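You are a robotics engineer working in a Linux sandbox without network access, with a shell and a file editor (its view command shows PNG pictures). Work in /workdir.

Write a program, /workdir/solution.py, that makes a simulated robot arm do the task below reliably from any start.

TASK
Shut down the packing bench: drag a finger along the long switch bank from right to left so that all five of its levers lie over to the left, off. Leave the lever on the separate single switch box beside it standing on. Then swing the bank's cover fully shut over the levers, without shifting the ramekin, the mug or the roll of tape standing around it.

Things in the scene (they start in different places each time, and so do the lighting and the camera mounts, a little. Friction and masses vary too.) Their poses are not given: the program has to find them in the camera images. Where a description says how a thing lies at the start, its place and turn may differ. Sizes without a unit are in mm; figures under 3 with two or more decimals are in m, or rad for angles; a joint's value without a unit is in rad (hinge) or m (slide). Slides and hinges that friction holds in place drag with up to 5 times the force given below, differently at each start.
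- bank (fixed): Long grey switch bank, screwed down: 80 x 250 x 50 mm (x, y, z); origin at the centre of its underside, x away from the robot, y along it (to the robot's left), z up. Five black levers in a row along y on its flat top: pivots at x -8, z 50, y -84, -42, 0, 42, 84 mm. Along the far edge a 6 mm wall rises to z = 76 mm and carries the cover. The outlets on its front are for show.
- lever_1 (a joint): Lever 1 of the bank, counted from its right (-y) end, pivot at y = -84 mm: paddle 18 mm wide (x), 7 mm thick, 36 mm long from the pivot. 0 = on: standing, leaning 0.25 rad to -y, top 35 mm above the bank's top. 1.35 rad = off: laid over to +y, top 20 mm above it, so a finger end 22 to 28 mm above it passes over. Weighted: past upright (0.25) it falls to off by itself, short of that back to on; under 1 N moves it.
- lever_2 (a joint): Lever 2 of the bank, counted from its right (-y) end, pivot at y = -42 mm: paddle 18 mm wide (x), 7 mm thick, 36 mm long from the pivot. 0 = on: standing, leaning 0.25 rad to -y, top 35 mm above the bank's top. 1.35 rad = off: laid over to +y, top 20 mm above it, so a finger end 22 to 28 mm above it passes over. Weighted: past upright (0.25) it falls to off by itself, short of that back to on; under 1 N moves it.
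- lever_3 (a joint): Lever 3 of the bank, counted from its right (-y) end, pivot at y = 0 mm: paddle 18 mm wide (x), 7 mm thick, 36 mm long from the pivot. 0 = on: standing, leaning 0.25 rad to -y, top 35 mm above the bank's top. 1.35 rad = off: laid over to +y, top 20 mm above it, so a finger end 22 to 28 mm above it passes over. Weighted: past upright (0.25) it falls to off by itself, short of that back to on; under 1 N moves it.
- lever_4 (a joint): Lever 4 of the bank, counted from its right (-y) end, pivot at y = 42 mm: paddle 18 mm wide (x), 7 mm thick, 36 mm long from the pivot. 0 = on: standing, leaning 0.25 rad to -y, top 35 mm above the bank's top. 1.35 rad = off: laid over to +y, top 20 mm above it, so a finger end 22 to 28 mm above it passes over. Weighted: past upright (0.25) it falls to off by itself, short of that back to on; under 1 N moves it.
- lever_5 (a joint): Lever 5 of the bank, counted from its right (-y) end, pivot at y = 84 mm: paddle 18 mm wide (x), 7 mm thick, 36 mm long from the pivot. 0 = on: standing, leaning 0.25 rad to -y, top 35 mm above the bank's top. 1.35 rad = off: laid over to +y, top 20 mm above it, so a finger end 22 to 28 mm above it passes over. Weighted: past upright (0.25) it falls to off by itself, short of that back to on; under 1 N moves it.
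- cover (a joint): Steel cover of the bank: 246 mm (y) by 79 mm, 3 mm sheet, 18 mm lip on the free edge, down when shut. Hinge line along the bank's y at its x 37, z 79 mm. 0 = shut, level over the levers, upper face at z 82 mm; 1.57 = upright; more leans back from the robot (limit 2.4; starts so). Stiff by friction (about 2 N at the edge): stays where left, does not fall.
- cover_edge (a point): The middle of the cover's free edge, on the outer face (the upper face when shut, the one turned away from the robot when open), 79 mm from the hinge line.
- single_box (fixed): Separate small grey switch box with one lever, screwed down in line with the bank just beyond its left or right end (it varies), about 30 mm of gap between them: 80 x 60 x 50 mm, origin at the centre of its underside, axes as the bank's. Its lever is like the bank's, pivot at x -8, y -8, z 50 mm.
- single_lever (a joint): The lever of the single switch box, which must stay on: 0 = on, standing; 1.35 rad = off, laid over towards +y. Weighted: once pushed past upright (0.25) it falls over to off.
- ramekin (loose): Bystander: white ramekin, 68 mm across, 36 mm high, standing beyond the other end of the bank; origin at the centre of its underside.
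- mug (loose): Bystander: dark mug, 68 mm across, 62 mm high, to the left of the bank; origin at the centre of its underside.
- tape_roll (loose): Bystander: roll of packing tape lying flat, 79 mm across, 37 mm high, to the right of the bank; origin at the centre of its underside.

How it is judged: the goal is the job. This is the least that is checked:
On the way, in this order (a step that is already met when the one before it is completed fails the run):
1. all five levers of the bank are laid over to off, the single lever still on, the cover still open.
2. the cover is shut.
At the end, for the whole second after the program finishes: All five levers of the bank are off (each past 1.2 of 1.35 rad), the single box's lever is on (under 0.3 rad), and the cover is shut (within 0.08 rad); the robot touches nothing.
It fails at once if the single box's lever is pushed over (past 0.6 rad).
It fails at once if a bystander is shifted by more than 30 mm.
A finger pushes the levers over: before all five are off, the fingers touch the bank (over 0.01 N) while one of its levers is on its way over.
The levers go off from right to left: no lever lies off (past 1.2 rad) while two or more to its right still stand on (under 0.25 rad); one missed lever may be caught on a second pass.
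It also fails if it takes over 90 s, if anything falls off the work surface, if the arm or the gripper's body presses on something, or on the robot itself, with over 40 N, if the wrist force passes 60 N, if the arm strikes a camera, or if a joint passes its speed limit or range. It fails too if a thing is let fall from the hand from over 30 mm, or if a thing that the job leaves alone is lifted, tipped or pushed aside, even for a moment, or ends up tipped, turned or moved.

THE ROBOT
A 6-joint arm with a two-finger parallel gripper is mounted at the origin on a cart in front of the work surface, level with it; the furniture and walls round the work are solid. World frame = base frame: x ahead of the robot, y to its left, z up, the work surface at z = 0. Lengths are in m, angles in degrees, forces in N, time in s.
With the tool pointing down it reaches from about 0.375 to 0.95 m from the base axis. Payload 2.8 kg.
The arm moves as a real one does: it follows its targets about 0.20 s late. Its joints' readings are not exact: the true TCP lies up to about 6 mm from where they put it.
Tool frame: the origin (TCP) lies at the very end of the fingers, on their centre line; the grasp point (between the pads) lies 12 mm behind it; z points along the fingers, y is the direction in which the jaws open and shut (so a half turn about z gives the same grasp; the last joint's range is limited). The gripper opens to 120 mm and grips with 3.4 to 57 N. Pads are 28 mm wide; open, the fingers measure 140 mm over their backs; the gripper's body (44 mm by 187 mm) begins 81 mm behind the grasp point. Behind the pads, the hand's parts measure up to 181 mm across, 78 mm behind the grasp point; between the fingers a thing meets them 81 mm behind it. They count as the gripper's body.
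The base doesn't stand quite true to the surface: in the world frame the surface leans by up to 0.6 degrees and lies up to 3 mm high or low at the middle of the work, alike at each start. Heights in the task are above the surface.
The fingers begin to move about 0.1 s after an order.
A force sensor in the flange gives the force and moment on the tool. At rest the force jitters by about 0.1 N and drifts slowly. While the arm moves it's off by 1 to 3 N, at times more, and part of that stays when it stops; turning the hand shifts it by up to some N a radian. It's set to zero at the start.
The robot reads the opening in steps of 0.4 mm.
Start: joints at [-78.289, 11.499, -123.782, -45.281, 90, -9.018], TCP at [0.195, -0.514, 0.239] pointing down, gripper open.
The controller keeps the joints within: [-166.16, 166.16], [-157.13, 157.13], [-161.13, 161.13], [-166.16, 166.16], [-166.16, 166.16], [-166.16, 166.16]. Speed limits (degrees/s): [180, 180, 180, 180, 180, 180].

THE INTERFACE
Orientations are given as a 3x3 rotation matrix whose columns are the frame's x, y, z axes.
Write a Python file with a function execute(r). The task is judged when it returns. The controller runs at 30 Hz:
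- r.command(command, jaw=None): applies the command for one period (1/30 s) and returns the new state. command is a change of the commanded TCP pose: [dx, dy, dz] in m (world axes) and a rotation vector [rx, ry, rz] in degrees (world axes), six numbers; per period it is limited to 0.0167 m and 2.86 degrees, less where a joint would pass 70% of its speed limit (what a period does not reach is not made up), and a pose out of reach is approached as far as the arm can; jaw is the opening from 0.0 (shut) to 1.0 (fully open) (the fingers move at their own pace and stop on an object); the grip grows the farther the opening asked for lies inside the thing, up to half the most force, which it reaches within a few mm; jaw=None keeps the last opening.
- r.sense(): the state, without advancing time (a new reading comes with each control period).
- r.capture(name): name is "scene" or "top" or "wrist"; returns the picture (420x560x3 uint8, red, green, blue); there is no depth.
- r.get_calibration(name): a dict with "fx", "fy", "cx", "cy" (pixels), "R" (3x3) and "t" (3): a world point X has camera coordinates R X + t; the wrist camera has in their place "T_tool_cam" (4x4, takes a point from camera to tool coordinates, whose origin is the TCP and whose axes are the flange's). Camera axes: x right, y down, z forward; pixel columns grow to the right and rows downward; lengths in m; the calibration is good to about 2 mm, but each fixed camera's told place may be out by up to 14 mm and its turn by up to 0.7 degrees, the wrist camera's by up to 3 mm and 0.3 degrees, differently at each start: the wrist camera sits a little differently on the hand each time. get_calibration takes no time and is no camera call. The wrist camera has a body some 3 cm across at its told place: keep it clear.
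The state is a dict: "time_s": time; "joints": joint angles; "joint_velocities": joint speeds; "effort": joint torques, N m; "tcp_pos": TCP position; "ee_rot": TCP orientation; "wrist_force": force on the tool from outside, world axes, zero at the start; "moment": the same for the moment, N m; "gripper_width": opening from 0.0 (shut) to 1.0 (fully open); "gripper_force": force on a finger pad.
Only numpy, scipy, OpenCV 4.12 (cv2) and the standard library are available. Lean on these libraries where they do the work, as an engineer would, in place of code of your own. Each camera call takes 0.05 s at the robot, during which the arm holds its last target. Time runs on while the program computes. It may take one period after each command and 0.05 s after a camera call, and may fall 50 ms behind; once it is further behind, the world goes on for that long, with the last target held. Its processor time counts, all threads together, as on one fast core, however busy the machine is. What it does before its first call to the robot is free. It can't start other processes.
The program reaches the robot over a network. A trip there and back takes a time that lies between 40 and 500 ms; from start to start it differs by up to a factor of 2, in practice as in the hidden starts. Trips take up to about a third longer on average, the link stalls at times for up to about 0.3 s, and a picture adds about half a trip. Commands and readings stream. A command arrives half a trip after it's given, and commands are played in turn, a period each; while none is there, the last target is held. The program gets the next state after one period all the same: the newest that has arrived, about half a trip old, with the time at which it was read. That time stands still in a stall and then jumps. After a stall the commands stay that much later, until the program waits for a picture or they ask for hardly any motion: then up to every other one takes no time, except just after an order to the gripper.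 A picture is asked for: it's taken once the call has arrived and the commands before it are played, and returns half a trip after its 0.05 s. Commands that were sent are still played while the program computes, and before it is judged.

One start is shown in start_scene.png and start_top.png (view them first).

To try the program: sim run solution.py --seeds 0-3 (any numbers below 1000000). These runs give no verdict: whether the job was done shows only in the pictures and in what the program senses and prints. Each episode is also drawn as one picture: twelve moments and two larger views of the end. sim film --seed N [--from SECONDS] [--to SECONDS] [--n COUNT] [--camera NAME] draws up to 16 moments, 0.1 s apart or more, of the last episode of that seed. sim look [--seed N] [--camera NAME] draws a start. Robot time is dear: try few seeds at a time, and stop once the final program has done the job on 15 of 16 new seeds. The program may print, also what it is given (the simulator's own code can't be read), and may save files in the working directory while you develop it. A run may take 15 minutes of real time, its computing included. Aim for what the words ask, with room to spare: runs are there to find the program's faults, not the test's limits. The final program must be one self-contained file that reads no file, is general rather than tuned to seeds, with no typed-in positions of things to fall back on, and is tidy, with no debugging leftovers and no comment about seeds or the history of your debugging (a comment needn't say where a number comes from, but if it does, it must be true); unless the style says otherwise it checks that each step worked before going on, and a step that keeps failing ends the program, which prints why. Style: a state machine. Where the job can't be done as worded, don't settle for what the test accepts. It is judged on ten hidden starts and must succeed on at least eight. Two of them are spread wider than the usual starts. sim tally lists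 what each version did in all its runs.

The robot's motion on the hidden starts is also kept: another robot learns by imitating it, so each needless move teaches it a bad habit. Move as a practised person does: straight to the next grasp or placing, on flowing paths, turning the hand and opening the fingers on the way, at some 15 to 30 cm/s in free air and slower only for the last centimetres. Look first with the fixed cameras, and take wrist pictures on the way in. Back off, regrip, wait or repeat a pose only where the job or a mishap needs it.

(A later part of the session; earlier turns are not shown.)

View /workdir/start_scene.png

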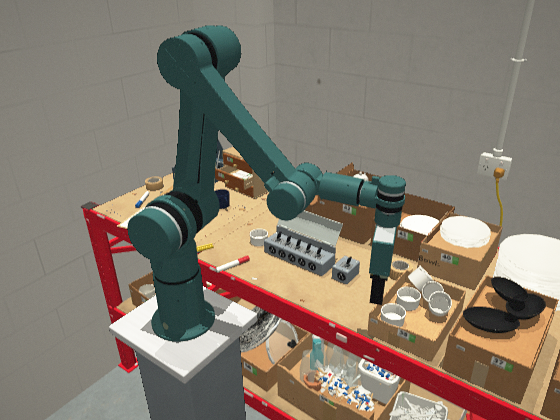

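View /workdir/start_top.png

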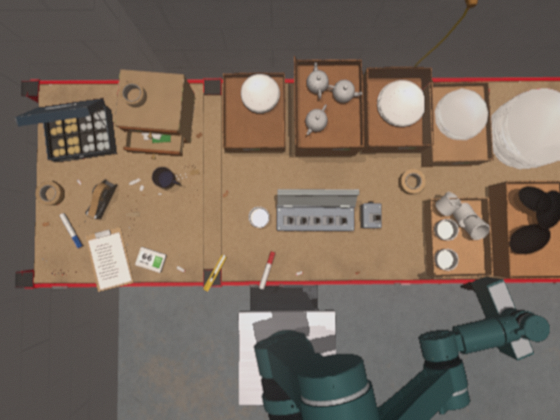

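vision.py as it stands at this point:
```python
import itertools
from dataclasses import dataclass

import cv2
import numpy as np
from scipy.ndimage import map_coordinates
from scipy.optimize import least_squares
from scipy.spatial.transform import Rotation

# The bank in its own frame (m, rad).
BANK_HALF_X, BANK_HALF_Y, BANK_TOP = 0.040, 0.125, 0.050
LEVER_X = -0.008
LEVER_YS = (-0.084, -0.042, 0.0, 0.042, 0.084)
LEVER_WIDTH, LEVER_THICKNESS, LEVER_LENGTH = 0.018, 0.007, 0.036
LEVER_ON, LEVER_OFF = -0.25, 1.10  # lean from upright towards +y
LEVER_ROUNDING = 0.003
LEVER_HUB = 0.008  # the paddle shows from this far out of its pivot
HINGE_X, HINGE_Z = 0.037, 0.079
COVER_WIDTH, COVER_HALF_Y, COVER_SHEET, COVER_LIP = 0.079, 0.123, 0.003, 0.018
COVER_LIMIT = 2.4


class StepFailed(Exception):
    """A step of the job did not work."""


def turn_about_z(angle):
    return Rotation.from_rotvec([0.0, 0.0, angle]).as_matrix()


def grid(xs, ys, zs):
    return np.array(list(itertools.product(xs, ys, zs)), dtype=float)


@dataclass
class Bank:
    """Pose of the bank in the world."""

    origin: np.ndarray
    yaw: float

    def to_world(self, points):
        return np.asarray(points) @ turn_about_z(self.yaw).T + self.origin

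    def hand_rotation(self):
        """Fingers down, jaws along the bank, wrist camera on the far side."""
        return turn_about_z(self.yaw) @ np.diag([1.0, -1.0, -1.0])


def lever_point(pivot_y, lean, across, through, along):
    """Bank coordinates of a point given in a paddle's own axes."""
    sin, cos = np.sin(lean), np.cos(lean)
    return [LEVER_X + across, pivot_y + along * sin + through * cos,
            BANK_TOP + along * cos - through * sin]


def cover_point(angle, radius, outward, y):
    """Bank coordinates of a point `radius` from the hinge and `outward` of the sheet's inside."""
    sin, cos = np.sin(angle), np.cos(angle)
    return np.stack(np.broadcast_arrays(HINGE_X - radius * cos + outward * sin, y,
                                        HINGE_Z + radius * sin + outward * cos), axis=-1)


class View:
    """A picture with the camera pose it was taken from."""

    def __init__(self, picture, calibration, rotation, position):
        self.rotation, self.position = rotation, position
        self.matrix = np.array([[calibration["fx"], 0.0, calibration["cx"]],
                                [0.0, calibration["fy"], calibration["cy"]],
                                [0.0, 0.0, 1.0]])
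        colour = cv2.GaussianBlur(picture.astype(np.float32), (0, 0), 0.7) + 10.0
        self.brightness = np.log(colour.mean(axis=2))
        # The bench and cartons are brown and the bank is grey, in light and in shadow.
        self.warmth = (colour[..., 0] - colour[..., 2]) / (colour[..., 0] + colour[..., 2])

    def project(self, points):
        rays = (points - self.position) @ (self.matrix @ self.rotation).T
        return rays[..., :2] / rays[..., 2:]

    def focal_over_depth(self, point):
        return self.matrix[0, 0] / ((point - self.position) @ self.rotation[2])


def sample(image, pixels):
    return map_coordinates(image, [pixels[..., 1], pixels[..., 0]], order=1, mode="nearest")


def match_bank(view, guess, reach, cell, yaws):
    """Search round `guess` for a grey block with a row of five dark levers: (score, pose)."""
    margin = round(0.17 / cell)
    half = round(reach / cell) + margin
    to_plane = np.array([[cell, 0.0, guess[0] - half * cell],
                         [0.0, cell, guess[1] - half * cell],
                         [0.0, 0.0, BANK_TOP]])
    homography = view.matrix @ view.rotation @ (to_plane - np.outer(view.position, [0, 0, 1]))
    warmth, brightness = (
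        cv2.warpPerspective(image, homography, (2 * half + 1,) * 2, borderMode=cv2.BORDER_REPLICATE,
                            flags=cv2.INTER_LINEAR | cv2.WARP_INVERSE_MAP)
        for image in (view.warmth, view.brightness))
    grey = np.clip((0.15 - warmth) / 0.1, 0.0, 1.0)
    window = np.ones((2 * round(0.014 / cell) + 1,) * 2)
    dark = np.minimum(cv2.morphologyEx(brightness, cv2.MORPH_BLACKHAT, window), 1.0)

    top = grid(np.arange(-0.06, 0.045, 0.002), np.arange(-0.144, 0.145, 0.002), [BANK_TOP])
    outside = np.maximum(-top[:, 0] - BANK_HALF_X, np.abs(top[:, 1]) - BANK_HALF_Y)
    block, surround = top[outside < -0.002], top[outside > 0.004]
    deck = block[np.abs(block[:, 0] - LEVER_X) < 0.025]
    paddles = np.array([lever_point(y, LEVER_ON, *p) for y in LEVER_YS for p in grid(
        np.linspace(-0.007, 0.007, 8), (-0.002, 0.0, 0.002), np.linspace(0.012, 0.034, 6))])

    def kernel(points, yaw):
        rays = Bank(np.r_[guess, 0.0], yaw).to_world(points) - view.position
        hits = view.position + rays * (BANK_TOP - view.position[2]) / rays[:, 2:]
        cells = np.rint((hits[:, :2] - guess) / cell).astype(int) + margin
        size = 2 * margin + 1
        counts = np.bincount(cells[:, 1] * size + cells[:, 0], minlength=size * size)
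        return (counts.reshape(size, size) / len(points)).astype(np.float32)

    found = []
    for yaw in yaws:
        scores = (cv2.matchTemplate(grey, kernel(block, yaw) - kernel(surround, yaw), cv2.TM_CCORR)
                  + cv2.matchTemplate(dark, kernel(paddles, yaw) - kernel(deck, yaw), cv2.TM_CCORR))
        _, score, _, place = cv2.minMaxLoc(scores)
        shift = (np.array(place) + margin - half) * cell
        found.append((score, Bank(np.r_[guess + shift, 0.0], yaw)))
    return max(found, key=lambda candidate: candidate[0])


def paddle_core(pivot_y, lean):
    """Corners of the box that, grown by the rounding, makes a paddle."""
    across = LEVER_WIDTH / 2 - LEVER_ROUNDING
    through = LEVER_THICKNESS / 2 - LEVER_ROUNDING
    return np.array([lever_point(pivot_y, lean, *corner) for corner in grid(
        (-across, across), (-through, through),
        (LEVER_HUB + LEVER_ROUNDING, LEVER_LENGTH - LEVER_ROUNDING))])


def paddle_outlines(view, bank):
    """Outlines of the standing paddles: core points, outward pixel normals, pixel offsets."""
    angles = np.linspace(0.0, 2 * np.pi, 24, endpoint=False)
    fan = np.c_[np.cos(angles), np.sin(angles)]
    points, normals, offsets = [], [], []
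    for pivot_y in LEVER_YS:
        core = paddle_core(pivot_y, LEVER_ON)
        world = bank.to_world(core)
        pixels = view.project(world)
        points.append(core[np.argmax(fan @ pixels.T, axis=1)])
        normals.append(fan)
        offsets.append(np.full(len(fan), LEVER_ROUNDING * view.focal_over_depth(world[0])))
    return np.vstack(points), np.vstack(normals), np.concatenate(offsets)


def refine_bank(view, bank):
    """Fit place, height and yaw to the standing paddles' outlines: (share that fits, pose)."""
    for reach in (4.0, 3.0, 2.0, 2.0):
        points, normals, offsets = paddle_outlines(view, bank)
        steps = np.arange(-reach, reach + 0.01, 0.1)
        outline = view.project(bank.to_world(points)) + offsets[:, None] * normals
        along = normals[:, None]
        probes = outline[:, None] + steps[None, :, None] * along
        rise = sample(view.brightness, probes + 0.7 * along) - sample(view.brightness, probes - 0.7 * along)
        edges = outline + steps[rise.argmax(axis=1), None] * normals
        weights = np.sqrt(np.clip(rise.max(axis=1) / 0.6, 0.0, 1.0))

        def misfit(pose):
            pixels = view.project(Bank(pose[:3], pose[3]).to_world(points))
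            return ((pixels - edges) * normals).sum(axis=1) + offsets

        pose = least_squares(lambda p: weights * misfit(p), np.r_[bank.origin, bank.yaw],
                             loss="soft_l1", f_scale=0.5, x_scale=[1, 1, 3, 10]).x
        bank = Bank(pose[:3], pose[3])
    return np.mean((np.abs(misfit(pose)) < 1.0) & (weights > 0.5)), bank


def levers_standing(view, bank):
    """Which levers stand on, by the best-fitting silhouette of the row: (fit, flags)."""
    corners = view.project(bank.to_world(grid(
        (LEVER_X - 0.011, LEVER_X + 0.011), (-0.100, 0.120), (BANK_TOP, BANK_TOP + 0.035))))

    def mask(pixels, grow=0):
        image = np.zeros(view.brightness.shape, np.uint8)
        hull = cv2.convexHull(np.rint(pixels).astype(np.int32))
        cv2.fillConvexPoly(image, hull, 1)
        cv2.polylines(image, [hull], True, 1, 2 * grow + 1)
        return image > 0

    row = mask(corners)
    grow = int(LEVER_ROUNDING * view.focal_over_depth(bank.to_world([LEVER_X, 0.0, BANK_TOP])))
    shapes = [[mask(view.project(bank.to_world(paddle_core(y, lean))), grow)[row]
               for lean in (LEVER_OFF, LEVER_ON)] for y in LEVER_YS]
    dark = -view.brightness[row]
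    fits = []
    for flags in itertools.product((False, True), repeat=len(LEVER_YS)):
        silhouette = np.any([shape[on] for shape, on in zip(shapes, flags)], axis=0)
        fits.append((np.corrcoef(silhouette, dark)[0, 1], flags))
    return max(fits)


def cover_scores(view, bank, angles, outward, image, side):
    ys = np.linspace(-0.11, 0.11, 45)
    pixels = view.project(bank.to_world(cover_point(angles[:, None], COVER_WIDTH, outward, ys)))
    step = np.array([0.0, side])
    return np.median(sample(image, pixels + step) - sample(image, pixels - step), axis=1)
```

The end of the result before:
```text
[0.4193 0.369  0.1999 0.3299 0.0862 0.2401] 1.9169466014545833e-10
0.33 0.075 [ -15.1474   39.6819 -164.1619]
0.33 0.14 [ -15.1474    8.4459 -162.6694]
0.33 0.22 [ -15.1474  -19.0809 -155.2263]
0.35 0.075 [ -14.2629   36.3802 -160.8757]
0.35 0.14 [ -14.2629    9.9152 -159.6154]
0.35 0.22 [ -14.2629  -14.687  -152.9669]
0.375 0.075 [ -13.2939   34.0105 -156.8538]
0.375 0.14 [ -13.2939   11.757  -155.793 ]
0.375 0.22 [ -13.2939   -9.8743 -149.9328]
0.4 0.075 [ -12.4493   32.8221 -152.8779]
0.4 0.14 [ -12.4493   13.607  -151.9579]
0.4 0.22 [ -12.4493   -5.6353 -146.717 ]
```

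```bash
cd /workdir; python3 - <<'E'
v=open('vision.py').read()
v=v[:v.index('def cover_scores')]
v='''"""Shut down the packing bench: sweep the bank's five levers off, then swing its cover shut.

The top camera finds the bank and the wrist camera measures it on the way in. The shut
fingers then act as one finger: they drag along the lever row, reach behind the cover and
carry it round its hinge. A wrist picture checks each of the two results.
"""

'''+v.replace("from scipy.ndimage import map_coordinates","from scipy.ndimage import map_coordinates, uniform_filter1d")
v=v.replace('''COVER_LIMIT = 2.4
''','''COVER_LIMIT = 2.4

# The job, in the bank's frame.
FINGER_HALF_WIDTH = 0.014
LOOK_POINT = (-0.012, -0.095, 0.215)
SWEEP_FROM_Y, SWEEP_TO_Y = -0.128, 0.110
SWEEP_HEIGHT = 0.0255  # finger end above the bank's top
PUSH_Y = 0.045
PUSH_RADIUS = 0.062  # finger end's distance from the hinge while it pushes the cover
PUSH_GAP = 0.010  # room left to the cover while reaching behind it
PRESS_DEPTH = 0.002  # how far past the shut cover's face the finger is sent
CLEAR_Z = 0.180  # above the cover at any angle
CHECK_POINT = (-0.010, 0.070, CLEAR_Z)
SHUT_ANGLE = 0.05

# Motion (m, s, N).
PERIOD = 1 / 30
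FREE_SPEED, NEAR_SPEED, WORK_SPEED, PRESS_SPEED = 0.28, 0.18, 0.11, 0.03
ACCELERATION = 0.7
SETTLE_TIME = 0.4
FORCE_LIMIT = 30.0
MAX_TRIES = 3
''')
v+='''def cover_angle(view, bank, lowest, highest):
    """The cover's angle, from where its grey free edge meets the bench: (contrast, angle)."""
    angles = np.arange(lowest, highest, 0.005)
    ys = np.linspace(-0.11, 0.11, 45)
    edge = view.project(bank.to_world(cover_point(angles[:, None], COVER_WIDTH, COVER_SHEET, ys)))
    step = np.array([0.0, 1.0])
    contrast = np.abs(np.median(sample(view.warmth, edge + step) - sample(view.warmth, edge - step), axis=1))
    return contrast.max(), angles[contrast.argmax()]


def push_point(angle):
    """Where the TCP is when the upright finger's near side touches the cover at `angle`."""
    if angle > np.pi / 2:
        corner = cover_point(angle, COVER_WIDTH, COVER_SHEET, PUSH_Y)
        corner[2] -= COVER_WIDTH - PUSH_RADIUS
    else:
        corner = cover_point(angle, PUSH_RADIUS, COVER_SHEET, PUSH_Y)
    return corner + [FINGER_HALF_WIDTH, 0.0, 0.0]


def plan_path(start, legs):
    """One position per period along legs of (end point, speed, rounding of the corner there)."""
    corners = [start] + [leg[0] for leg in legs]
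    points, limits = [start], [0.0]
    for i, (corner, speed, rounding) in enumerate(legs, 1):
        arrive = leave = corner
        if i < len(legs):
            arrive, leave = (
                corner + (other - corner) * min(0.49, rounding / np.linalg.norm(other - corner))
                for other in (corners[i - 1], corners[i + 1]))
        count = int(np.linalg.norm(arrive - points[-1]) / 0.001) + 2
        stretch = list(np.linspace(points[-1], arrive, count)[1:])
        if i < len(legs):
            u = np.linspace(0.0, 1.0, int(2 * rounding / 0.001) + 2)[1:, None]
            stretch += list((1 - u) ** 2 * arrive + 2 * u * (1 - u) * corner + u ** 2 * leave)
        points += stretch
        limits += [speed] * len(stretch)

    points, speeds = np.array(points), np.array(limits)
    steps = np.diff(points, axis=0)
    lengths = np.linalg.norm(steps, axis=1) + 1e-9
    turns = np.linalg.norm(np.diff(steps / lengths[:, None], axis=0), axis=1)
    curvature = 2 * turns / (lengths[:-1] + lengths[1:]) + 1e-9
    speeds[1:-1] = np.minimum(speeds[1:-1], np.sqrt(ACCELERATION / curvature))
    speeds[-1] = 0.0
    for i, length in enumerate(lengths):
        speeds[i + 1] = min(speeds[i + 1], np.sqrt(speeds[i] ** 2 + 2 * ACCELERATION * length))
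    for i, length in reversed(list(enumerate(lengths))):
        speeds[i] = min(speeds[i], np.sqrt(speeds[i + 1] ** 2 + 2 * ACCELERATION * length))
    times = np.r_[0.0, np.cumsum(2 * lengths / (speeds[:-1] + speeds[1:] + 1e-6))]
    ticks = np.arange(-PERIOD, times[-1] + 2 * PERIOD, PERIOD)
    path = np.column_stack([np.interp(ticks, times, axis) for axis in points.T])
    return uniform_filter1d(path, 3, axis=0, mode="nearest")


class Blocked(StepFailed):
    """The hand met more force than the job calls for."""


class Arm:
    """Streams smooth paths to the robot, fingers shut, and takes its pictures."""

    def __init__(self, robot):
        self.robot = robot
        self.read_pose()

    def read_pose(self):
        state = self.robot.sense()
        self.position, self.rotation = np.array(state["tcp_pos"]), np.array(state["ee_rot"])

    def follow(self, legs, rotation=None, turn_time=np.inf, force_limit=FORCE_LIMIT):
        """Run along `legs`, turning the hand to `rotation` within the first `turn_time` s."""
        path = plan_path(self.position, legs)
        target = self.rotation if rotation is None else rotation
        turn = Rotation.from_matrix(target @ self.rotation.T).as_rotvec(degrees=True)
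        u = np.minimum(np.arange(len(path) + 1) / min(len(path), turn_time / PERIOD), 1.0)
        for point, share in zip(path, np.diff(u * u * (3 - 2 * u))):
            state = self.robot.command(np.r_[point - self.position, share * turn], 0.0)
            self.position = point
            self.rotation = Rotation.from_rotvec(share * turn, degrees=True).as_matrix() @ self.rotation
            force = np.linalg.norm(state["wrist_force"])
            if force > force_limit:
                raise Blocked(f"the hand met {force:.0f} N")

    def top_view(self):
        calibration = self.robot.get_calibration("top")
        rotation = np.array(calibration["R"])
        return View(self.robot.capture("top"), calibration, rotation, -rotation.T @ calibration["t"])

    def wrist_view(self):
        """Let the arm catch up with its target, then take a picture from there."""
        for _ in range(round(SETTLE_TIME / PERIOD)):
            self.robot.command(np.zeros(6))
        picture = self.robot.capture("wrist")
        self.read_pose()
        calibration = self.robot.get_calibration("wrist")
        mount = np.array(calibration["T_tool_cam"])
        return View(picture, calibration, (self.rotation @ mount[:3, :3]).T,
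                    self.position + self.rotation @ mount[:3, 3])


class Job:
    """The state machine: each state does its step and returns the next state."""

    def __init__(self, robot):
        self.arm = Arm(robot)
        self.bank = None
        self.cover = None
        self.sweep_height = SWEEP_HEIGHT
        self.press_depth = PRESS_DEPTH

    def move(self, legs, **options):
        """Follow legs given in the bank's frame."""
        self.arm.follow([(self.bank.to_world(point), speed, rounding) for point, speed, rounding in legs],
                        self.bank.hand_rotation(), **options)

    def find_bank(self):
        view = self.arm.top_view()
        score, self.bank = match_bank(view, view.position[:2], 0.40, 0.004, np.radians(np.arange(-60, 61, 4)))
        print("top", score, self.bank)
        return self.measure_bank

    def measure_bank(self):
        self.move([(LOOK_POINT, FREE_SPEED, 0.0)])
        view = self.arm.wrist_view()
        score, bank = match_bank(view, self.bank.origin[:2], 0.06, 0.002, self.bank.yaw + np.radians(np.arange(-6, 7, 2)))
        share, self.bank = refine_bank(view, bank)
        contrast, self.cover = cover_angle(view, self.bank, 1.75, 2.46)
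        print("wrist", score, share, self.bank, contrast, self.cover)
        return self.sweep_levers

    def sweep_levers(self):
        z = BANK_TOP + self.sweep_height
        self.move([((LEVER_X, SWEEP_FROM_Y, z), NEAR_SPEED, 0.018),
                   ((LEVER_X, SWEEP_TO_Y, z), WORK_SPEED, 0.015),
                   (CHECK_POINT, FREE_SPEED, 0.0)], turn_time=0.7)
        return self.check_levers

    def check_levers(self):
        view = self.arm.wrist_view()
        fit, standing = levers_standing(view, self.bank)
        print("levers", fit, standing, cover_angle(view, self.bank, 1.75, 2.46))
        return self.shut_cover

    def shut_cover(self):
        lean = min(self.cover, np.pi / 2)
        behind = push_point(self.cover) + PUSH_GAP * np.array([np.sin(lean), 0.0, np.cos(lean)])
        legs = [((behind[0], PUSH_Y, CLEAR_Z), FREE_SPEED, 0.020), (behind, NEAR_SPEED, 0.005)]
        for angle in np.linspace(self.cover, 0.12, int(self.cover / 0.1) + 2)[1:]:
            legs.append((push_point(angle), WORK_SPEED, 0.004))
        legs.append((push_point(0.0) - [0.0, 0.0, self.press_depth], PRESS_SPEED, 0.0))
        self.move(legs)
        return self.check_cover

    def check_cover(self):
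        self.move([((push_point(0.0)[0], PUSH_Y, CLEAR_Z), FREE_SPEED, 0.0)], force_limit=np.inf)
        print("cover", cover_angle(self.arm.wrist_view(), self.bank, -0.1, 0.6))
        return None

    def run(self):
        state = self.find_bank
        while state is not None:
            state = state()


def execute(r):
    Job(r).run()
'''
open('solution.py','w').write(v)
E
cat > wrap.py <<'E'

import pickle, time, os
class Rec:
    def __init__(s,r): s.r=r; s.log=[]; s.pics=[]; s.off=np.zeros(3)
    def sense(s): return s.r.sense()
    def get_calibration(s,n): return s.r.get_calibration(n)
    def command(s,c,jaw=None):
        st=s.r.command(c,jaw); s.off=s.off+c[:3]; s.log.append((s.off,st)); return st
    def capture(s,n):
        im=s.r.capture(n); s.pics.append((n,im,s.r.sense(),s.r.get_calibration(n),len(s.log))); return im
PROBE=False
class DevJob(Job):
    def touch(self,x,y,z0,tag,stop):
        r=self.arm.robot
        for _ in range(25): st=r.command(np.zeros(6))
        f0=st['wrist_force'][2]; rows=[]
        for i in range(130):
            st=r.command(np.r_[0,0,-0.00012,0,0,0]); self.arm.position=self.arm.position-[0,0,0.00012]
            rows.append((1000*(st['tcp_pos'][2]-self.bank.origin[2]-z0),st['wrist_force'][2]-f0))
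            if rows[-1][1]>stop: break
        for _ in range(25): st=r.command(np.zeros(6))
        print(tag,' '.join('%.1f:%.1f'%x for x in rows[::4]),'| cmd %.1f read %.1f F %.1f'%(1000*(self.arm.position[2]-self.bank.origin[2]-z0),1000*(st['tcp_pos'][2]-self.bank.origin[2]-z0),st['wrist_force'][2]-f0))
    def shut_cover(self):
        if PROBE: self.press_depth=-0.005
        n=Job.shut_cover(self)
        if PROBE: self.touch(0,0,0.082,'cover touch',20)
        return n
def execute(r):
    np.set_printoptions(precision=4,suppress=True)
    rec=Rec(r); job=DevJob(rec)
    try: job.run()
    finally:
        name='data/run_%d_%d.pkl'%(time.time(),abs(job.bank.origin[1])*1e4); print(name)
        pickle.dump(dict(log=rec.log,pics=rec.pics,bank=(job.bank.origin,job.bank.yaw)),open(name,'wb'))
E
cat solution.py wrap.py | sed 's/^PROBE=False/PROBE=True/' > dev.py; sim run dev.py --seeds 2
```

```text
seed 2: stopped at 16.01 s: the force at the wrist passed 60 N (16.01 s, 0.07 s of it while the program computed)
  peaks (forces smoothed over 0.04 s; joint_speed as a share of its limit): {'wrist_N': 60.16, 'joint_speed': 0.21}
  printed:
    top 1.6651438474655151 Bank(origin=array([0.5367, 0.0412, 0.    ]), yaw=np.float64(0.06981317007977318))
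    wrist 1.5290579795837402 0.5333333333333333 Bank(origin=array([ 0.5174,  0.0366, -0.0049]), yaw=np.float64(0.07762549302578045)) 0.12392206 1.9949999999999948
    levers 0.6547816431459331 (False, False, False, False, False) (np.float32(0.11358305), np.float64(1.9949999999999948))
    data/run_1799213513_366.pkl
seed 2 drawn, picture: /workdir/pics/film_3_2.png
1 run
```

```bash
cd /workdir; cat > tr.py <<'E'
import pickle,sys,numpy as np
from scipy.spatial.transform import Rotation
np.set_printoptions(precision=1,suppress=True,linewidth=200)
d=pickle.load(open(sys.argv[1],'rb'));o,y=d['bank'];R=Rotation.from_rotvec([0,0,y]).as_matrix()
k=d['pics'][2][4];base=d['pics'][2][2]['tcp_pos']-d['log'][k-1][0]
for i,(c,s) in enumerate(d['log']):
    if i>=d['pics'][1][4] and i%int(sys.argv[2])==0: print(i,'%.2f'%s['time_s'],1000*(c+base-o)@R,1000*(s['tcp_pos']-o)@R,s['wrist_force']@R)
E
python3 tr.py data/run_1799213513_366.pkl 3
```

View /workdir/pics/film_3_2.png

```text
90 4.29 [  7.  -96.8 225.5] [  7.4 -97.  226.7] [0.1 0.6 1. ]
93 4.39 [  6.5 -98.  219.9] [  7.4 -96.9 226.7] [0.2 0.4 1.5]
96 4.52 [   5.2 -100.6  207.4] [  7.4 -96.9 226.7] [0.3 0.5 1.5]
99 4.62 [   3.5 -104.1  190.3] [  7.4 -96.9 226.7] [0.6 0.6 1.6]
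102 4.72 [   1.7 -107.7  172.7] [  7.4 -96.9 226.7] [0.6 0.6 1.6]
105 4.73 [  -0.1 -111.2  155.2] [  7.4 -96.9 226.7] [0.6 0.8 1.9]
108 4.92 [  -1.9 -114.8  137.6] [  7.1 -96.7 223. ] [-1.1  0.6  0.7]
111 5.03 [  -3.6 -118.4  120.1] [ 10.1 -97.9 217.9] [0.9 0.6 1.7]
114 5.12 [  -5.4 -122.   102.6] [  6.4 -98.3 206.7] [-0.4  0.1 -1.1]
117 5.22 [  -6.9 -124.4   87.8] [   7.  -100.4  203. ] [-0.   1.1  1.7]
120 5.33 [  -7.8 -121.7   79.1] [   6.  -103.3  191.7] [0.3 0.8 1.2]
123 5.42 [  -8.2 -112.9   75.3] [   4.1 -106.6  175.9] [-0.1  1.9  0.7]
126 5.53 [  -8.2 -101.5   75. ] [   2.5 -110.1  158.9] [-1.5  1.3  0.3]
129 5.62 [ -8.2 -90.5  75. ] [   0.9 -113.8  141.5] [-0.2  0.9  1.4]
132 5.73 [ -8.2 -79.5  75. ] [  -0.9 -117.7  122.5] [ 0.3 -0.1  1. ]
135 5.83 [ -8.2 -68.5  75. ] [  -2.8 -121.1  105.3] [0.3 1.2 0.5]
138 5.87 [ -8.2 -57.5  75. ] [  -3.5 -121.8  100. ] [-0.7 -1.   0.5]
141 5.97 [ -8.2 -46.5  75. ] [  -5.1 -121.8   87.4] [-0.5  1.4  0.4]
144 6.12 [ -8.2 -35.5  75. ] [  -7.2 -115.1   77.8] [-0.2 -0.   0.6]
147 6.22 [ -8.2 -24.5  75. ] [  -7.3 -104.7   76.6] [-0.   0.1  0.6]
150 6.25 [ -8.2 -13.5  75. ] [  -7.2 -101.8   76.5] [-0.  -0.4  0.4]
153 6.35 [-8.2 -2.5 75. ] [ -7.2 -90.3  76.1] [-0.4  1.3  0.6]
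156 6.47 [-8.2  8.5 75. ] [ -7.6 -76.1  75.4] [0.1 0.7 0.2]
159 6.58 [-8.2 19.5 75. ] [ -7.9 -64.8  74.9] [ 0.4  0.3 -0.6]
162 6.68 [-8.2 30.5 75. ] [ -8.1 -52.9  74.5] [-0.1  0.  -0.5]
165 6.83 [-8.2 41.5 75. ] [ -8.5 -37.1  73.9] [0.4 0.5 1.2]
168 6.92 [-8.2 52.5 75. ] [ -8.6 -26.1  73.7] [0.3 0.3 1.2]
171 7.02 [-8.2 63.5 75. ] [ -8.7 -16.2  73.6] [ 0.2 -0.2  0.5]
174 7.12 [-8.2 74.5 75. ] [-8.4 -5.2 74.2] [0.8 0.8 0.9]
177 7.18 [-8.2 85.5 75. ] [-8.2  2.  74.7] [-0.7  0.4  1.1]
180 7.28 [-8.2 96.4 75.1] [-8. 13. 75.] [-0.4 -0.   1.3]
183 7.41 [ -8.3 104.4  77.9] [-8.4 26.7 75.2] [-0.2 -0.6  1. ]
186 7.52 [ -8.4 105.9  85.1] [-9.1 38.8 75.1] [0.8 0.3 0. ]
189 7.62 [ -8.6 102.   96.8] [-10.   49.8  75.2] [-0.5 -0.3  0.9]
192 7.72 [ -9.   95.3 114.3] [-8.5 60.6 76.2] [ 0.3  0.4 -0.1]
195 7.82 [ -9.4  86.5 137.3] [-7.9 71.5 76.5] [-0.7  0.1  0.9]
198 7.92 [ -9.8  78.8 157.5] [-7.4 82.6 77. ] [0.  0.2 0.5]
201 8.01 [-10.1  73.6 171.1] [-7.4 92.4 77.2] [0.6 0.7 1.3]
204 8.11 [-10.2  70.9 178.1] [ -9.4 100.2  76.7] [0.6 0.7 0.1]
207 8.23 [-10.2  70.3 179.5] [ -9.5 103.   85. ] [-0.9  1.3  0.1]
210 8.33 [-10.2  70.3 179.5] [ -8.9 102.8  97.7] [-0.   2.  -0.2]
213 8.38 [-10.2  70.3 179.5] [ -8.7 101.1 104.4] [-0.4  1.5 -0.9]
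216 8.47 [-10.2  70.3 179.5] [ -8.4  94.7 123.9] [1.  0.2 1.1]
219 8.54 [-10.2  70.3 179.5] [ -9.   89.7 137.5] [ 0.8  0.8 -0.2]
222 9.40 [ -9.5  70.2 179.5] [-10.1  70.2 179.7] [-0.4  1.   0.2]
225 9.50 [ -3.9  68.8 179.5] [-10.   70.1 179.8] [-0.2  0.9  0.2]
228 9.60 [  8.6  65.9 179.6] [-10.   70.1 179.9] [-0.5  0.6  0.3]
231 9.62 [ 27.9  61.3 179.7] [-10.   70.1 179.9] [-0.6  0.8  0.3]
234 9.78 [ 52.3  55.5 179.8] [ -9.9  70.1 179.9] [-0.5  0.9  0.5]
237 9.87 [ 72.9  50.6 179.9] [ -9.6  70.  180.1] [-0.6  1.   0. ]
240 9.97 [ 86.5  47.3 178. ] [ -7.8  69.6 181.3] [-0.4  0.3  0.6]
243 10.06 [ 93.8  45.6 171.2] [ -5.2  69.2 182.9] [-1.1  1.   0.8]
246 10.14 [ 96.2  45.  158.2] [  0.7  67.9 183.2] [-1.2  1.2  0. ]
249 10.22 [ 96.3  45.  143.6] [ 10.4  65.5 182.3] [-1.1  0.5  0.5]
252 10.39 [ 95.6  45.  135.4] [ 42.5  57.8 182.2] [-1.2  1.2  1. ]
255 10.49 [ 90.6  45.  133.9] [ 62.9  52.9 182.1] [-0.9  0.1  0.4]
258 10.60 [ 80.6  45.  135.7] [ 80.1  48.7 180.5] [-0.2  0.7  0.9]
261 10.70 [ 70.   45.  138.6] [ 89.4  46.4 174.6] [1.5 1.7 1.9]
264 10.80 [ 59.1  45.  140.5] [ 92.   45.4 161.4] [-0.1  0.5  1.6]
267 10.90 [ 48.2  45.  140.9] [ 93.6  45.  148.5] [0.4 0.5 1.3]
270 11.00 [ 37.3  45.  139.4] [ 96.1  44.7 141. ] [ 0.   0.6 -0.3]
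273 11.08 [ 26.9  45.  136. ] [ 95.4  44.4 139.3] [0.8 0.6 1.6]
276 11.18 [ 17.2  45.  130.9] [ 88.4  44.7 136.1] [12.3  0.9  0.3]
279 11.27 [  8.5  45.  124.1] [ 82.5  44.7 138.7] [11.8  1.5  1.3]
282 11.37 [  1.3  45.  115.9] [ 73.7  44.7 141.6] [10.5  1.1  3.4]
285 11.49 [ -4.5  45.  106.5] [ 61.4  44.8 143.8] [10.3  1.5  5.6]
288 11.59 [-8.4 45.  96.4] [ 51.7  44.8 144.2] [12.4  2.4  7.1]
291 11.69 [-10.5  45.   88.8] [ 42.4  44.8 143.1] [ 9.8  1.9 12.6]
294 11.74 [-11.  45.  87.] [ 37.8  44.8 142. ] [ 8.9  3.2 15.6]
297 11.81 [-11.  45.  87.] [ 31.3  44.7 139. ] [ 7.4  1.8 16.2]
300 11.91 [-11.  45.  87.] [ 22.1  44.7 134.6] [ 8.   2.1 10.8]
303 12.02 [-11.  45.  87.] [ 14.1  44.7 127.6] [ 1.5  2.2 17.2]
306 12.20 [-11.  45.  87.] [  0.6  44.6 108. ] [-3.7  0.8 15. ]
309 12.28 [-11.  45.  87.] [ -2.6  44.7 100.3] [-1.8  1.4 13.5]
312 12.38 [-11.  45.  87.] [-4.1 44.7 95.5] [-1.   2.  12.3]
315 12.51 [-11.  45.  87.] [-4.5 44.7 93.6] [-0.3  1.6 11.9]
318 12.61 [-11.  45.  87.] [-4.5 44.7 93.3] [-0.8  1.4 11.5]
321 12.71 [-11.   45.   86.8] [-4.6 44.7 93.1] [-0.7  1.4 12.3]
324 12.81 [-11.   45.   86.4] [-4.6 44.7 93.1] [-0.9  1.5 12.1]
327 12.87 [-11.  45.  86.] [-4.6 44.7 93.1] [-1.   1.8 12.5]
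330 12.97 [-11.   45.   85.7] [-4.6 44.7 93.1] [-0.9  1.5 12.3]
333 13.08 [-11.   45.   85.3] [-4.6 44.7 93.1] [-0.7  1.4 11.8]
336 13.17 [-11.  45.  85.] [-4.6 44.7 93.1] [-1.   1.5 12.4]
339 13.26 [-11.   45.   84.6] [-4.6 44.7 93. ] [-1.2  1.8 12.4]
342 13.37 [-11.   45.   84.2] [-4.7 44.7 92.6] [-1.2  1.7 12.2]
345 13.47 [-11.   45.   83.9] [-4.7 44.7 92.3] [-1.7  1.6 12.1]
348 13.59 [-11.   45.   83.5] [-4.8 44.7 91.8] [-2.   1.4 11.9]
351 13.69 [-11.   45.   83.2] [-4.8 44.7 91.4] [-0.9  1.9 12. ]
354 13.78 [-11.   45.   82.8] [-4.9 44.7 91. ] [-0.8  1.9 11.5]
357 13.90 [-11.   45.   82.4] [-5.  44.7 90.5] [-0.7  1.9 11.9]
360 14.00 [-11.   45.   82.1] [-5.  44.7 90.1] [-1.5  1.7 11.5]
363 14.07 [-11.   45.   81.7] [-5.1 44.7 89.8] [-1.5  1.9 11.9]
366 14.18 [-11.   45.   81.4] [-5.1 44.7 89.4] [-1.2  2.  12. ]
369 14.23 [-11.  45.  81.] [-5.2 44.7 89.2] [-1.4  2.2 11.9]
372 14.29 [-11.   45.   80.6] [-5.2 44.7 89. ] [-1.7  2.  11.5]
375 14.39 [-11.   45.   80.3] [-5.2 44.7 88.5] [-1.7  2.  12.3]
378 14.58 [-11.   45.   79.9] [-5.3 44.7 87.8] [-2.   2.6 12.1]
381 14.66 [-11.   45.   79.6] [-5.3 44.7 87.5] [-1.4  2.6 12.4]
384 14.76 [-11.   45.   79.2] [-5.4 44.8 87.1] [-1.9  2.1 11.7]
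387 14.85 [-11.   45.   78.8] [-5.4 44.7 86.8] [-2.3  2.  11.8]
390 14.99 [-11.   45.   78.5] [-5.4 44.8 86.2] [-2.5  2.2 12.1]
393 15.09 [-11.   45.   78.1] [-5.4 44.7 86. ] [-5.3  2.8 15.3]
396 15.20 [-11.   45.   77.8] [-5.4 44.8 86. ] [-8.7  2.9 20.6]
399 15.30 [-11.   45.   77.4] [-5.4 44.8 85.9] [-11.8   3.1  25.3]
402 15.38 [-11.  45.  77.] [-5.3 44.8 85.9] [-14.3   3.3  28.8]
405 15.47 [-11.   45.   76.7] [-5.3 44.8 85.9] [-15.4   3.2  32.6]
408 15.61 [-11.   45.   76.7] [-5.3 44.8 85.8] [-19.2   3.6  38.3]
411 15.70 [-11.   45.   76.7] [-5.3 44.8 85.8] [-21.4   3.4  42.1]
414 15.80 [-11.   45.   76.7] [-5.2 44.8 85.8] [-24.3   3.8  46.2]
```

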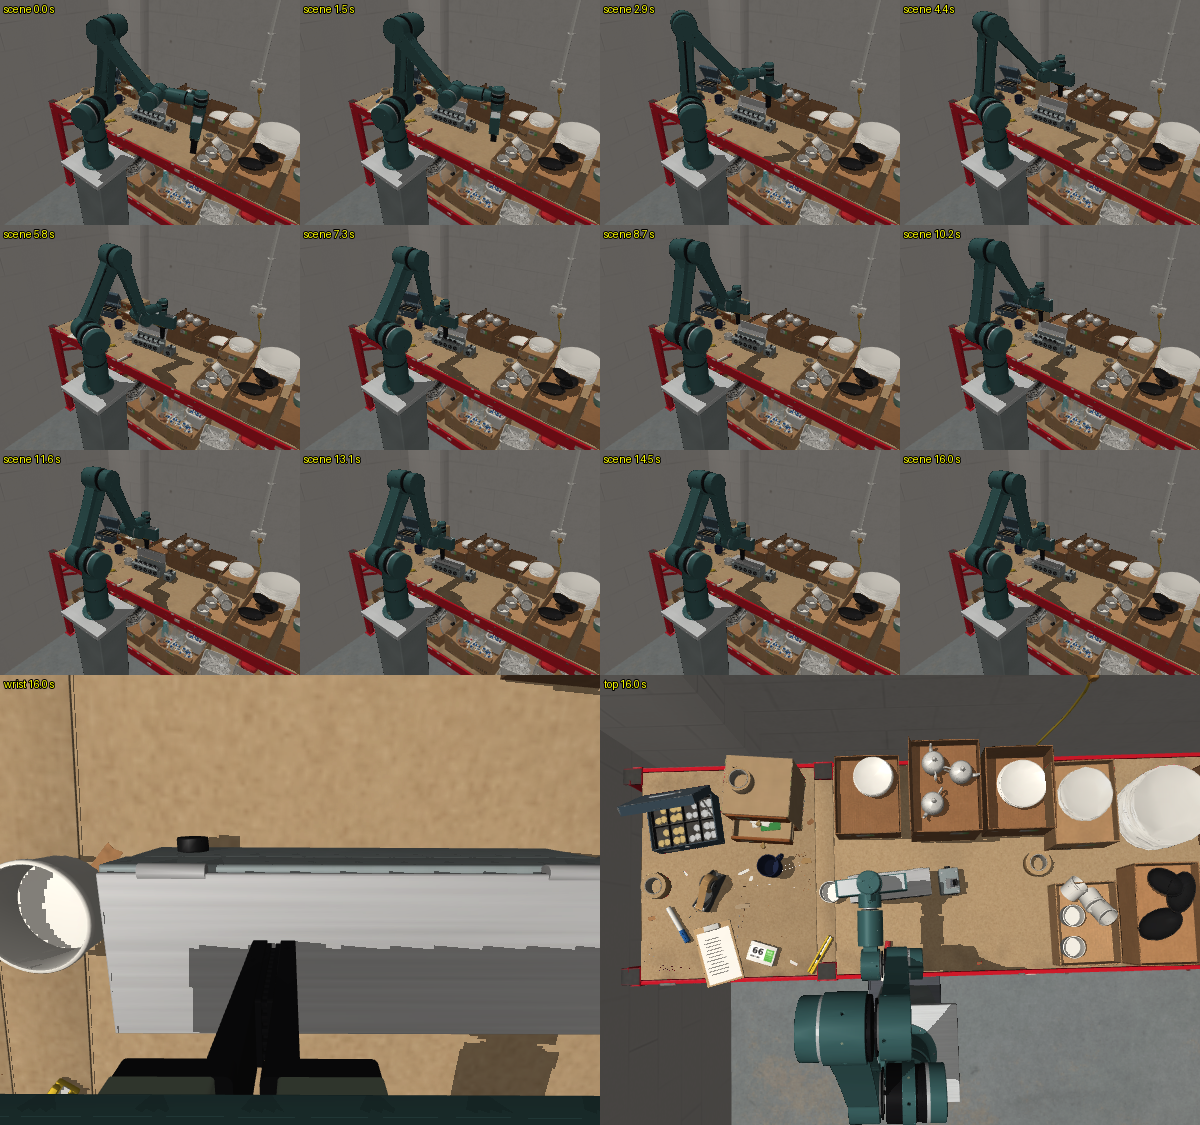

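```bash
cd /workdir; cat > an4.py <<'E'
import pickle,numpy as np
from scipy.optimize import least_squares
from scipy.spatial.transform import Rotation
np.set_printoptions(precision=2,suppress=True,linewidth=200)
p=[0.4193,0.369,0.1999,0.3299,0.0862,0.2401]
def fk(q):
    a=q[1];b=a-q[2]
    r=p[0]*np.sin(a)+p[1]*np.sin(b)+p[2];h=p[3]+p[0]*np.cos(a)+p[1]*np.cos(b)-p[5]
    return np.array([r*np.cos(q[0])-p[4]*np.sin(q[0]),r*np.sin(q[0])+p[4]*np.cos(q[0]),h])
d=pickle.load(open('data/run_1799213513_366.pkl','rb'));L=d['log']
k=d['pics'][2][4];base=d['pics'][2][2]['tcp_pos']-L[k-1][0]
for i in list(range(315,len(L),6))+[len(L)-1]:
    s=L[i][1];q=least_squares(lambda q:fk(q)-L[i-20][0]-base,[0,0.3,-2.4]).x;q=np.degrees(np.r_[q,np.pi/2-q[1]+q[2],np.pi/2])
    print(i,s['joints'][:5]-q,s['effort'],s['wrist_force'])
import cv2
cv2.imwrite('m.png',cv2.resize(np.hstack([d['pics'][1][1],d['pics'][2][1]])[...,::-1],None,fx=1.6,fy=1.6,interpolation=cv2.INTER_CUBIC))
E
python3 an4.py
```

View /workdir/m.png

```text
315 [-0.   -0.53  0.4   0.01  0.06] [-10.77  -7.76  -2.38  -4.77   0.32  -0.79] [-0.41  1.55 11.92]
321 [-0.   -0.42  0.36 -0.19  0.06] [-10.82  -6.58  -2.51  -4.79   0.34  -0.79] [-0.82  1.36 12.26]
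327 [ 0.   -0.4   0.36 -0.22  0.06] [-10.83  -6.46  -2.53  -4.8    0.33  -0.79] [-1.14  1.68 12.46]
333 [ 0.   -0.4   0.36 -0.22  0.06] [-10.83  -6.43  -2.53  -4.81   0.33  -0.79] [-0.85  1.3  11.79]
339 [-0.   -0.38  0.35 -0.24  0.06] [-10.83  -6.07  -2.49  -4.82   0.33  -0.8 ] [-1.3   1.75 12.43]
345 [ 0.   -0.4   0.35 -0.21  0.06] [-10.83  -6.38  -2.37  -4.89   0.33  -0.79] [-1.79  1.46 12.12]
351 [ 0.   -0.39  0.34 -0.21  0.06] [-10.82  -6.53  -2.25  -4.96   0.34  -0.79] [-1.01  1.86 11.98]
357 [ 0.   -0.38  0.33 -0.2   0.06] [-10.82  -6.63  -2.12  -5.02   0.33  -0.78] [-0.89  1.87 11.86]
363 [ 0.   -0.4   0.32 -0.18  0.05] [-10.82  -6.72  -2.05  -5.07   0.33  -0.79] [-1.65  1.79 11.86]
369 [-0.   -0.42  0.32 -0.15  0.05] [-10.83  -6.78  -1.97  -5.11   0.33  -0.79] [-1.55  2.04 11.94]
375 [ 0.   -0.45  0.31 -0.11  0.05] [-10.82  -6.85  -1.89  -5.14   0.33  -0.79] [-1.83  1.84 12.32]
381 [-0.   -0.4   0.31 -0.15  0.05] [-10.83  -6.95  -1.74  -5.18   0.33  -0.79] [-1.57  2.51 12.39]
387 [ 0.   -0.4   0.3  -0.14  0.05] [-10.83  -7.01  -1.62  -5.18   0.33  -0.79] [-2.47  1.84 11.75]
393 [ 0.   -0.4   0.29 -0.19  0.04] [-10.82  -6.05  -1.47  -5.07   0.33  -0.79] [-5.47  2.42 15.29]
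399 [ 0.01 -0.47  0.24 -0.24  0.03] [-10.83  -2.93  -1.29  -4.79   0.32  -0.78] [-12.01   2.14  25.31]
405 [ 0.02 -0.55  0.19 -0.29  0.02] [-10.82  -0.63   0.35  -4.31   0.33  -0.79] [-15.64   1.97  32.56]
411 [ 0.02 -0.62  0.13 -0.38  0.01] [-10.82   2.55   1.34  -3.86   0.33  -0.79] [-21.62   1.74  42.06]
414 [ 0.03 -0.66  0.11 -0.42  0.01] [-10.83   3.94   1.8   -3.65   0.32  -0.79] [-24.57   1.91  46.16]
```

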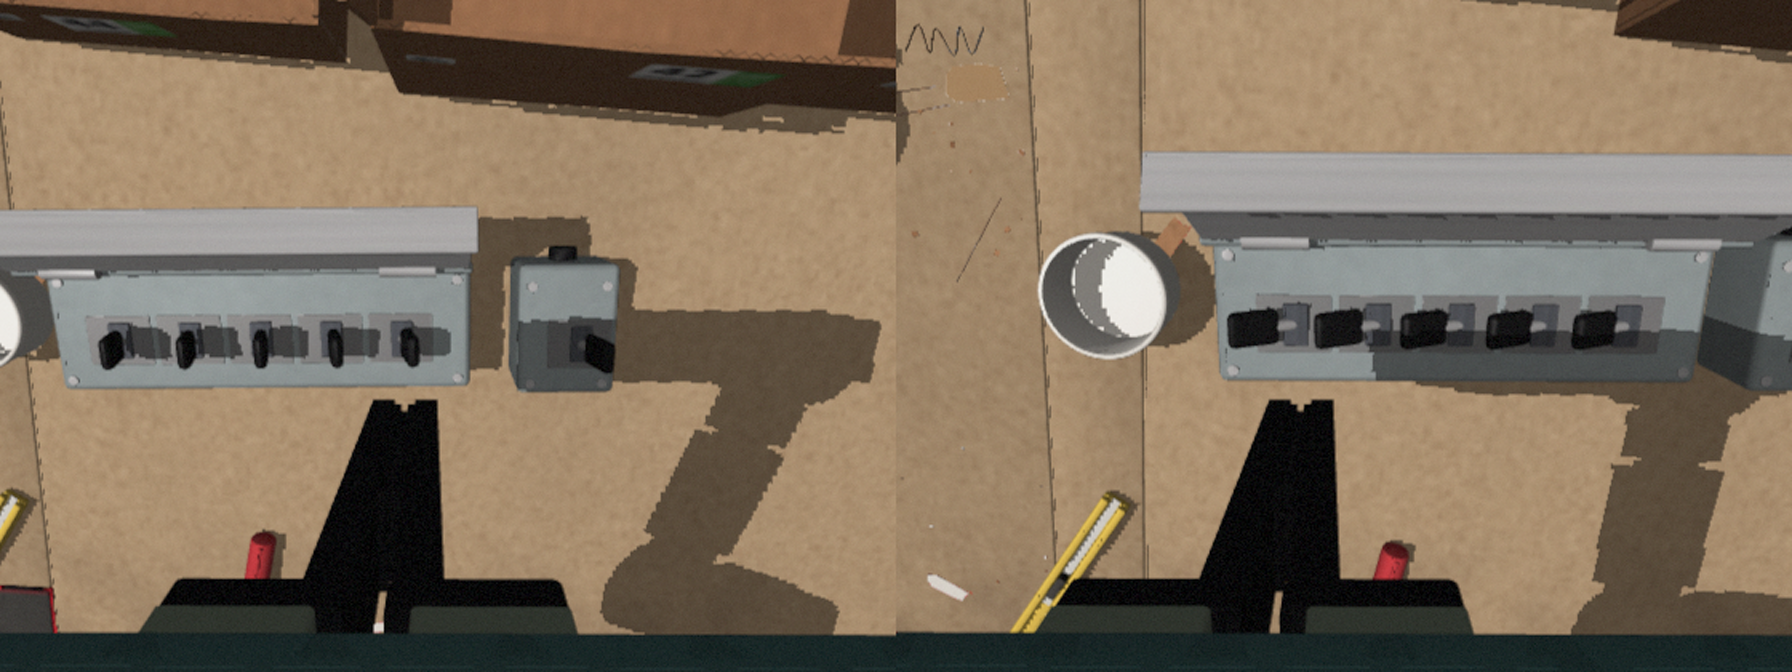

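```bash
cd /workdir; cat > shape.py <<'E'
import pickle,sys,glob
import solution as S
from solution import *
np.set_printoptions(precision=4,suppress=True,linewidth=200)
def mk(im,s,c):
    T=c['T_tool_cam'];v=View(im,c,(s['ee_rot']@T[:3,:3]).T,s['tcp_pos']+s['ee_rot']@T[:3,3]);v.im=im;v.lin=np.exp(v.brightness);return v
d=pickle.load(open('data/run_1799213513_366.pkl','rb'));p1=pickle.load(open('data/p1.pkl','rb'))
V=[(mk(*d['pics'][1][1:4]),LEVER_ON),(mk(*d['pics'][2][1:4]),LEVER_OFF),(mk(*p1['pics'][2][1:3],p1['cal']),LEVER_ON),(mk(*p1['pics'][3][1:3],p1['cal']),LEVER_ON)]
def core(y,lean,sh):
    w,t,h,l,r=sh
    return np.array([lever_point(y,lean,*c) for c in grid((-w/2+r,w/2-r),(-t/2+r,t/2-r),(h+r,l-r))])
x=np.r_[d['bank'][0],d['bank'][1],.018,.007,.012,.036,.003]
for it in range(5):
    obs=[];b=Bank(x[:3],x[3])
    for v,lean in V:
        for y in LEVER_YS:
            px=v.project(b.to_world(core(y,lean,x[4:])));h=cv2.convexHull(px.astype(np.float32),returnPoints=False).ravel()
            W=[];N=[]
            for i,j in zip(h,np.roll(h,-1)):
                e=px[j]-px[i];L=np.linalg.norm(e);n=np.array([e[1],-e[0]])/L
                for u in np.linspace(0,1,int(L/1.5)+2):
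                    w=np.zeros(8);w[i]=1-u;w[j]=u;W.append(w);N.append(n)
            W=np.array(W);N=np.array(N);k=v.focal_over_depth(b.to_world([0,y,.07]))
            o=W@px+N*k*x[8];st=np.arange(-2.5,2.51,.1);pr=o[:,None]+st[None,:,None]*N[:,None]
            rise=sample(v.lin,pr+.7*N[:,None])-sample(v.lin,pr-.7*N[:,None])
            obs.append((v,lean,y,W,N,k,o+N*st[rise.argmax(1),None]))
    def res(x):
        b=Bank(x[:3],x[3]);return np.concatenate([((W@v.project(b.to_world(core(y,lean,x[4:])))-E)*N).sum(1)+k*x[8] for v,lean,y,W,N,k,E in obs])
    x=least_squares(res,x,loss='soft_l1',f_scale=.4).x;print(x,np.median(abs(res(x))))
out=[]
for v,lean in V[:2]:
    big=cv2.resize(v.im,None,fx=6,fy=6,interpolation=cv2.INTER_CUBIC);b=Bank(x[:3],x[3])
    for vv,lean,y,W,N,k,E in obs:
        if vv is v:
            for u in W@v.project(b.to_world(core(y,lean,x[4:])))+N*k*x[8]: cv2.circle(big,tuple(np.rint(u*6+2.5).astype(int)),1,(255,0,0),-1)
    for u in v.project(b.to_world([[LEVER_X,y,.05] for y in LEVER_YS])): cv2.circle(big,tuple(np.rint(u*6+2.5).astype(int)),2,(0,255,0),-1)
    out.append(big[1000:1500,100:1900] if lean<0 else big[1000:1500,1150:2950])
cv2.imwrite('m.png',np.vstack(out)[...,::-1])
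E
python3 shape.py
```

View /workdir/m.png

```text
[ 0.5171  0.0361 -0.0044  0.0761  0.017   0.0071  0.0129  0.0357  0.0022] 0.38229313841281454
[ 0.5173  0.0358 -0.0034  0.0748  0.0169  0.0072  0.0127  0.034   0.0021] 0.3714594701804341
[ 0.5175  0.0355 -0.0023  0.0743  0.0172  0.0074  0.0123  0.0327  0.0025] 0.35986666640558784
[ 0.5176  0.0353 -0.0016  0.0737  0.017   0.0071  0.0103  0.0328  0.0023] 0.23874988666643215
[ 0.5176  0.0352 -0.0011  0.0732  0.0168  0.0068  0.0083  0.0329  0.0021] 0.20395539268654117
```

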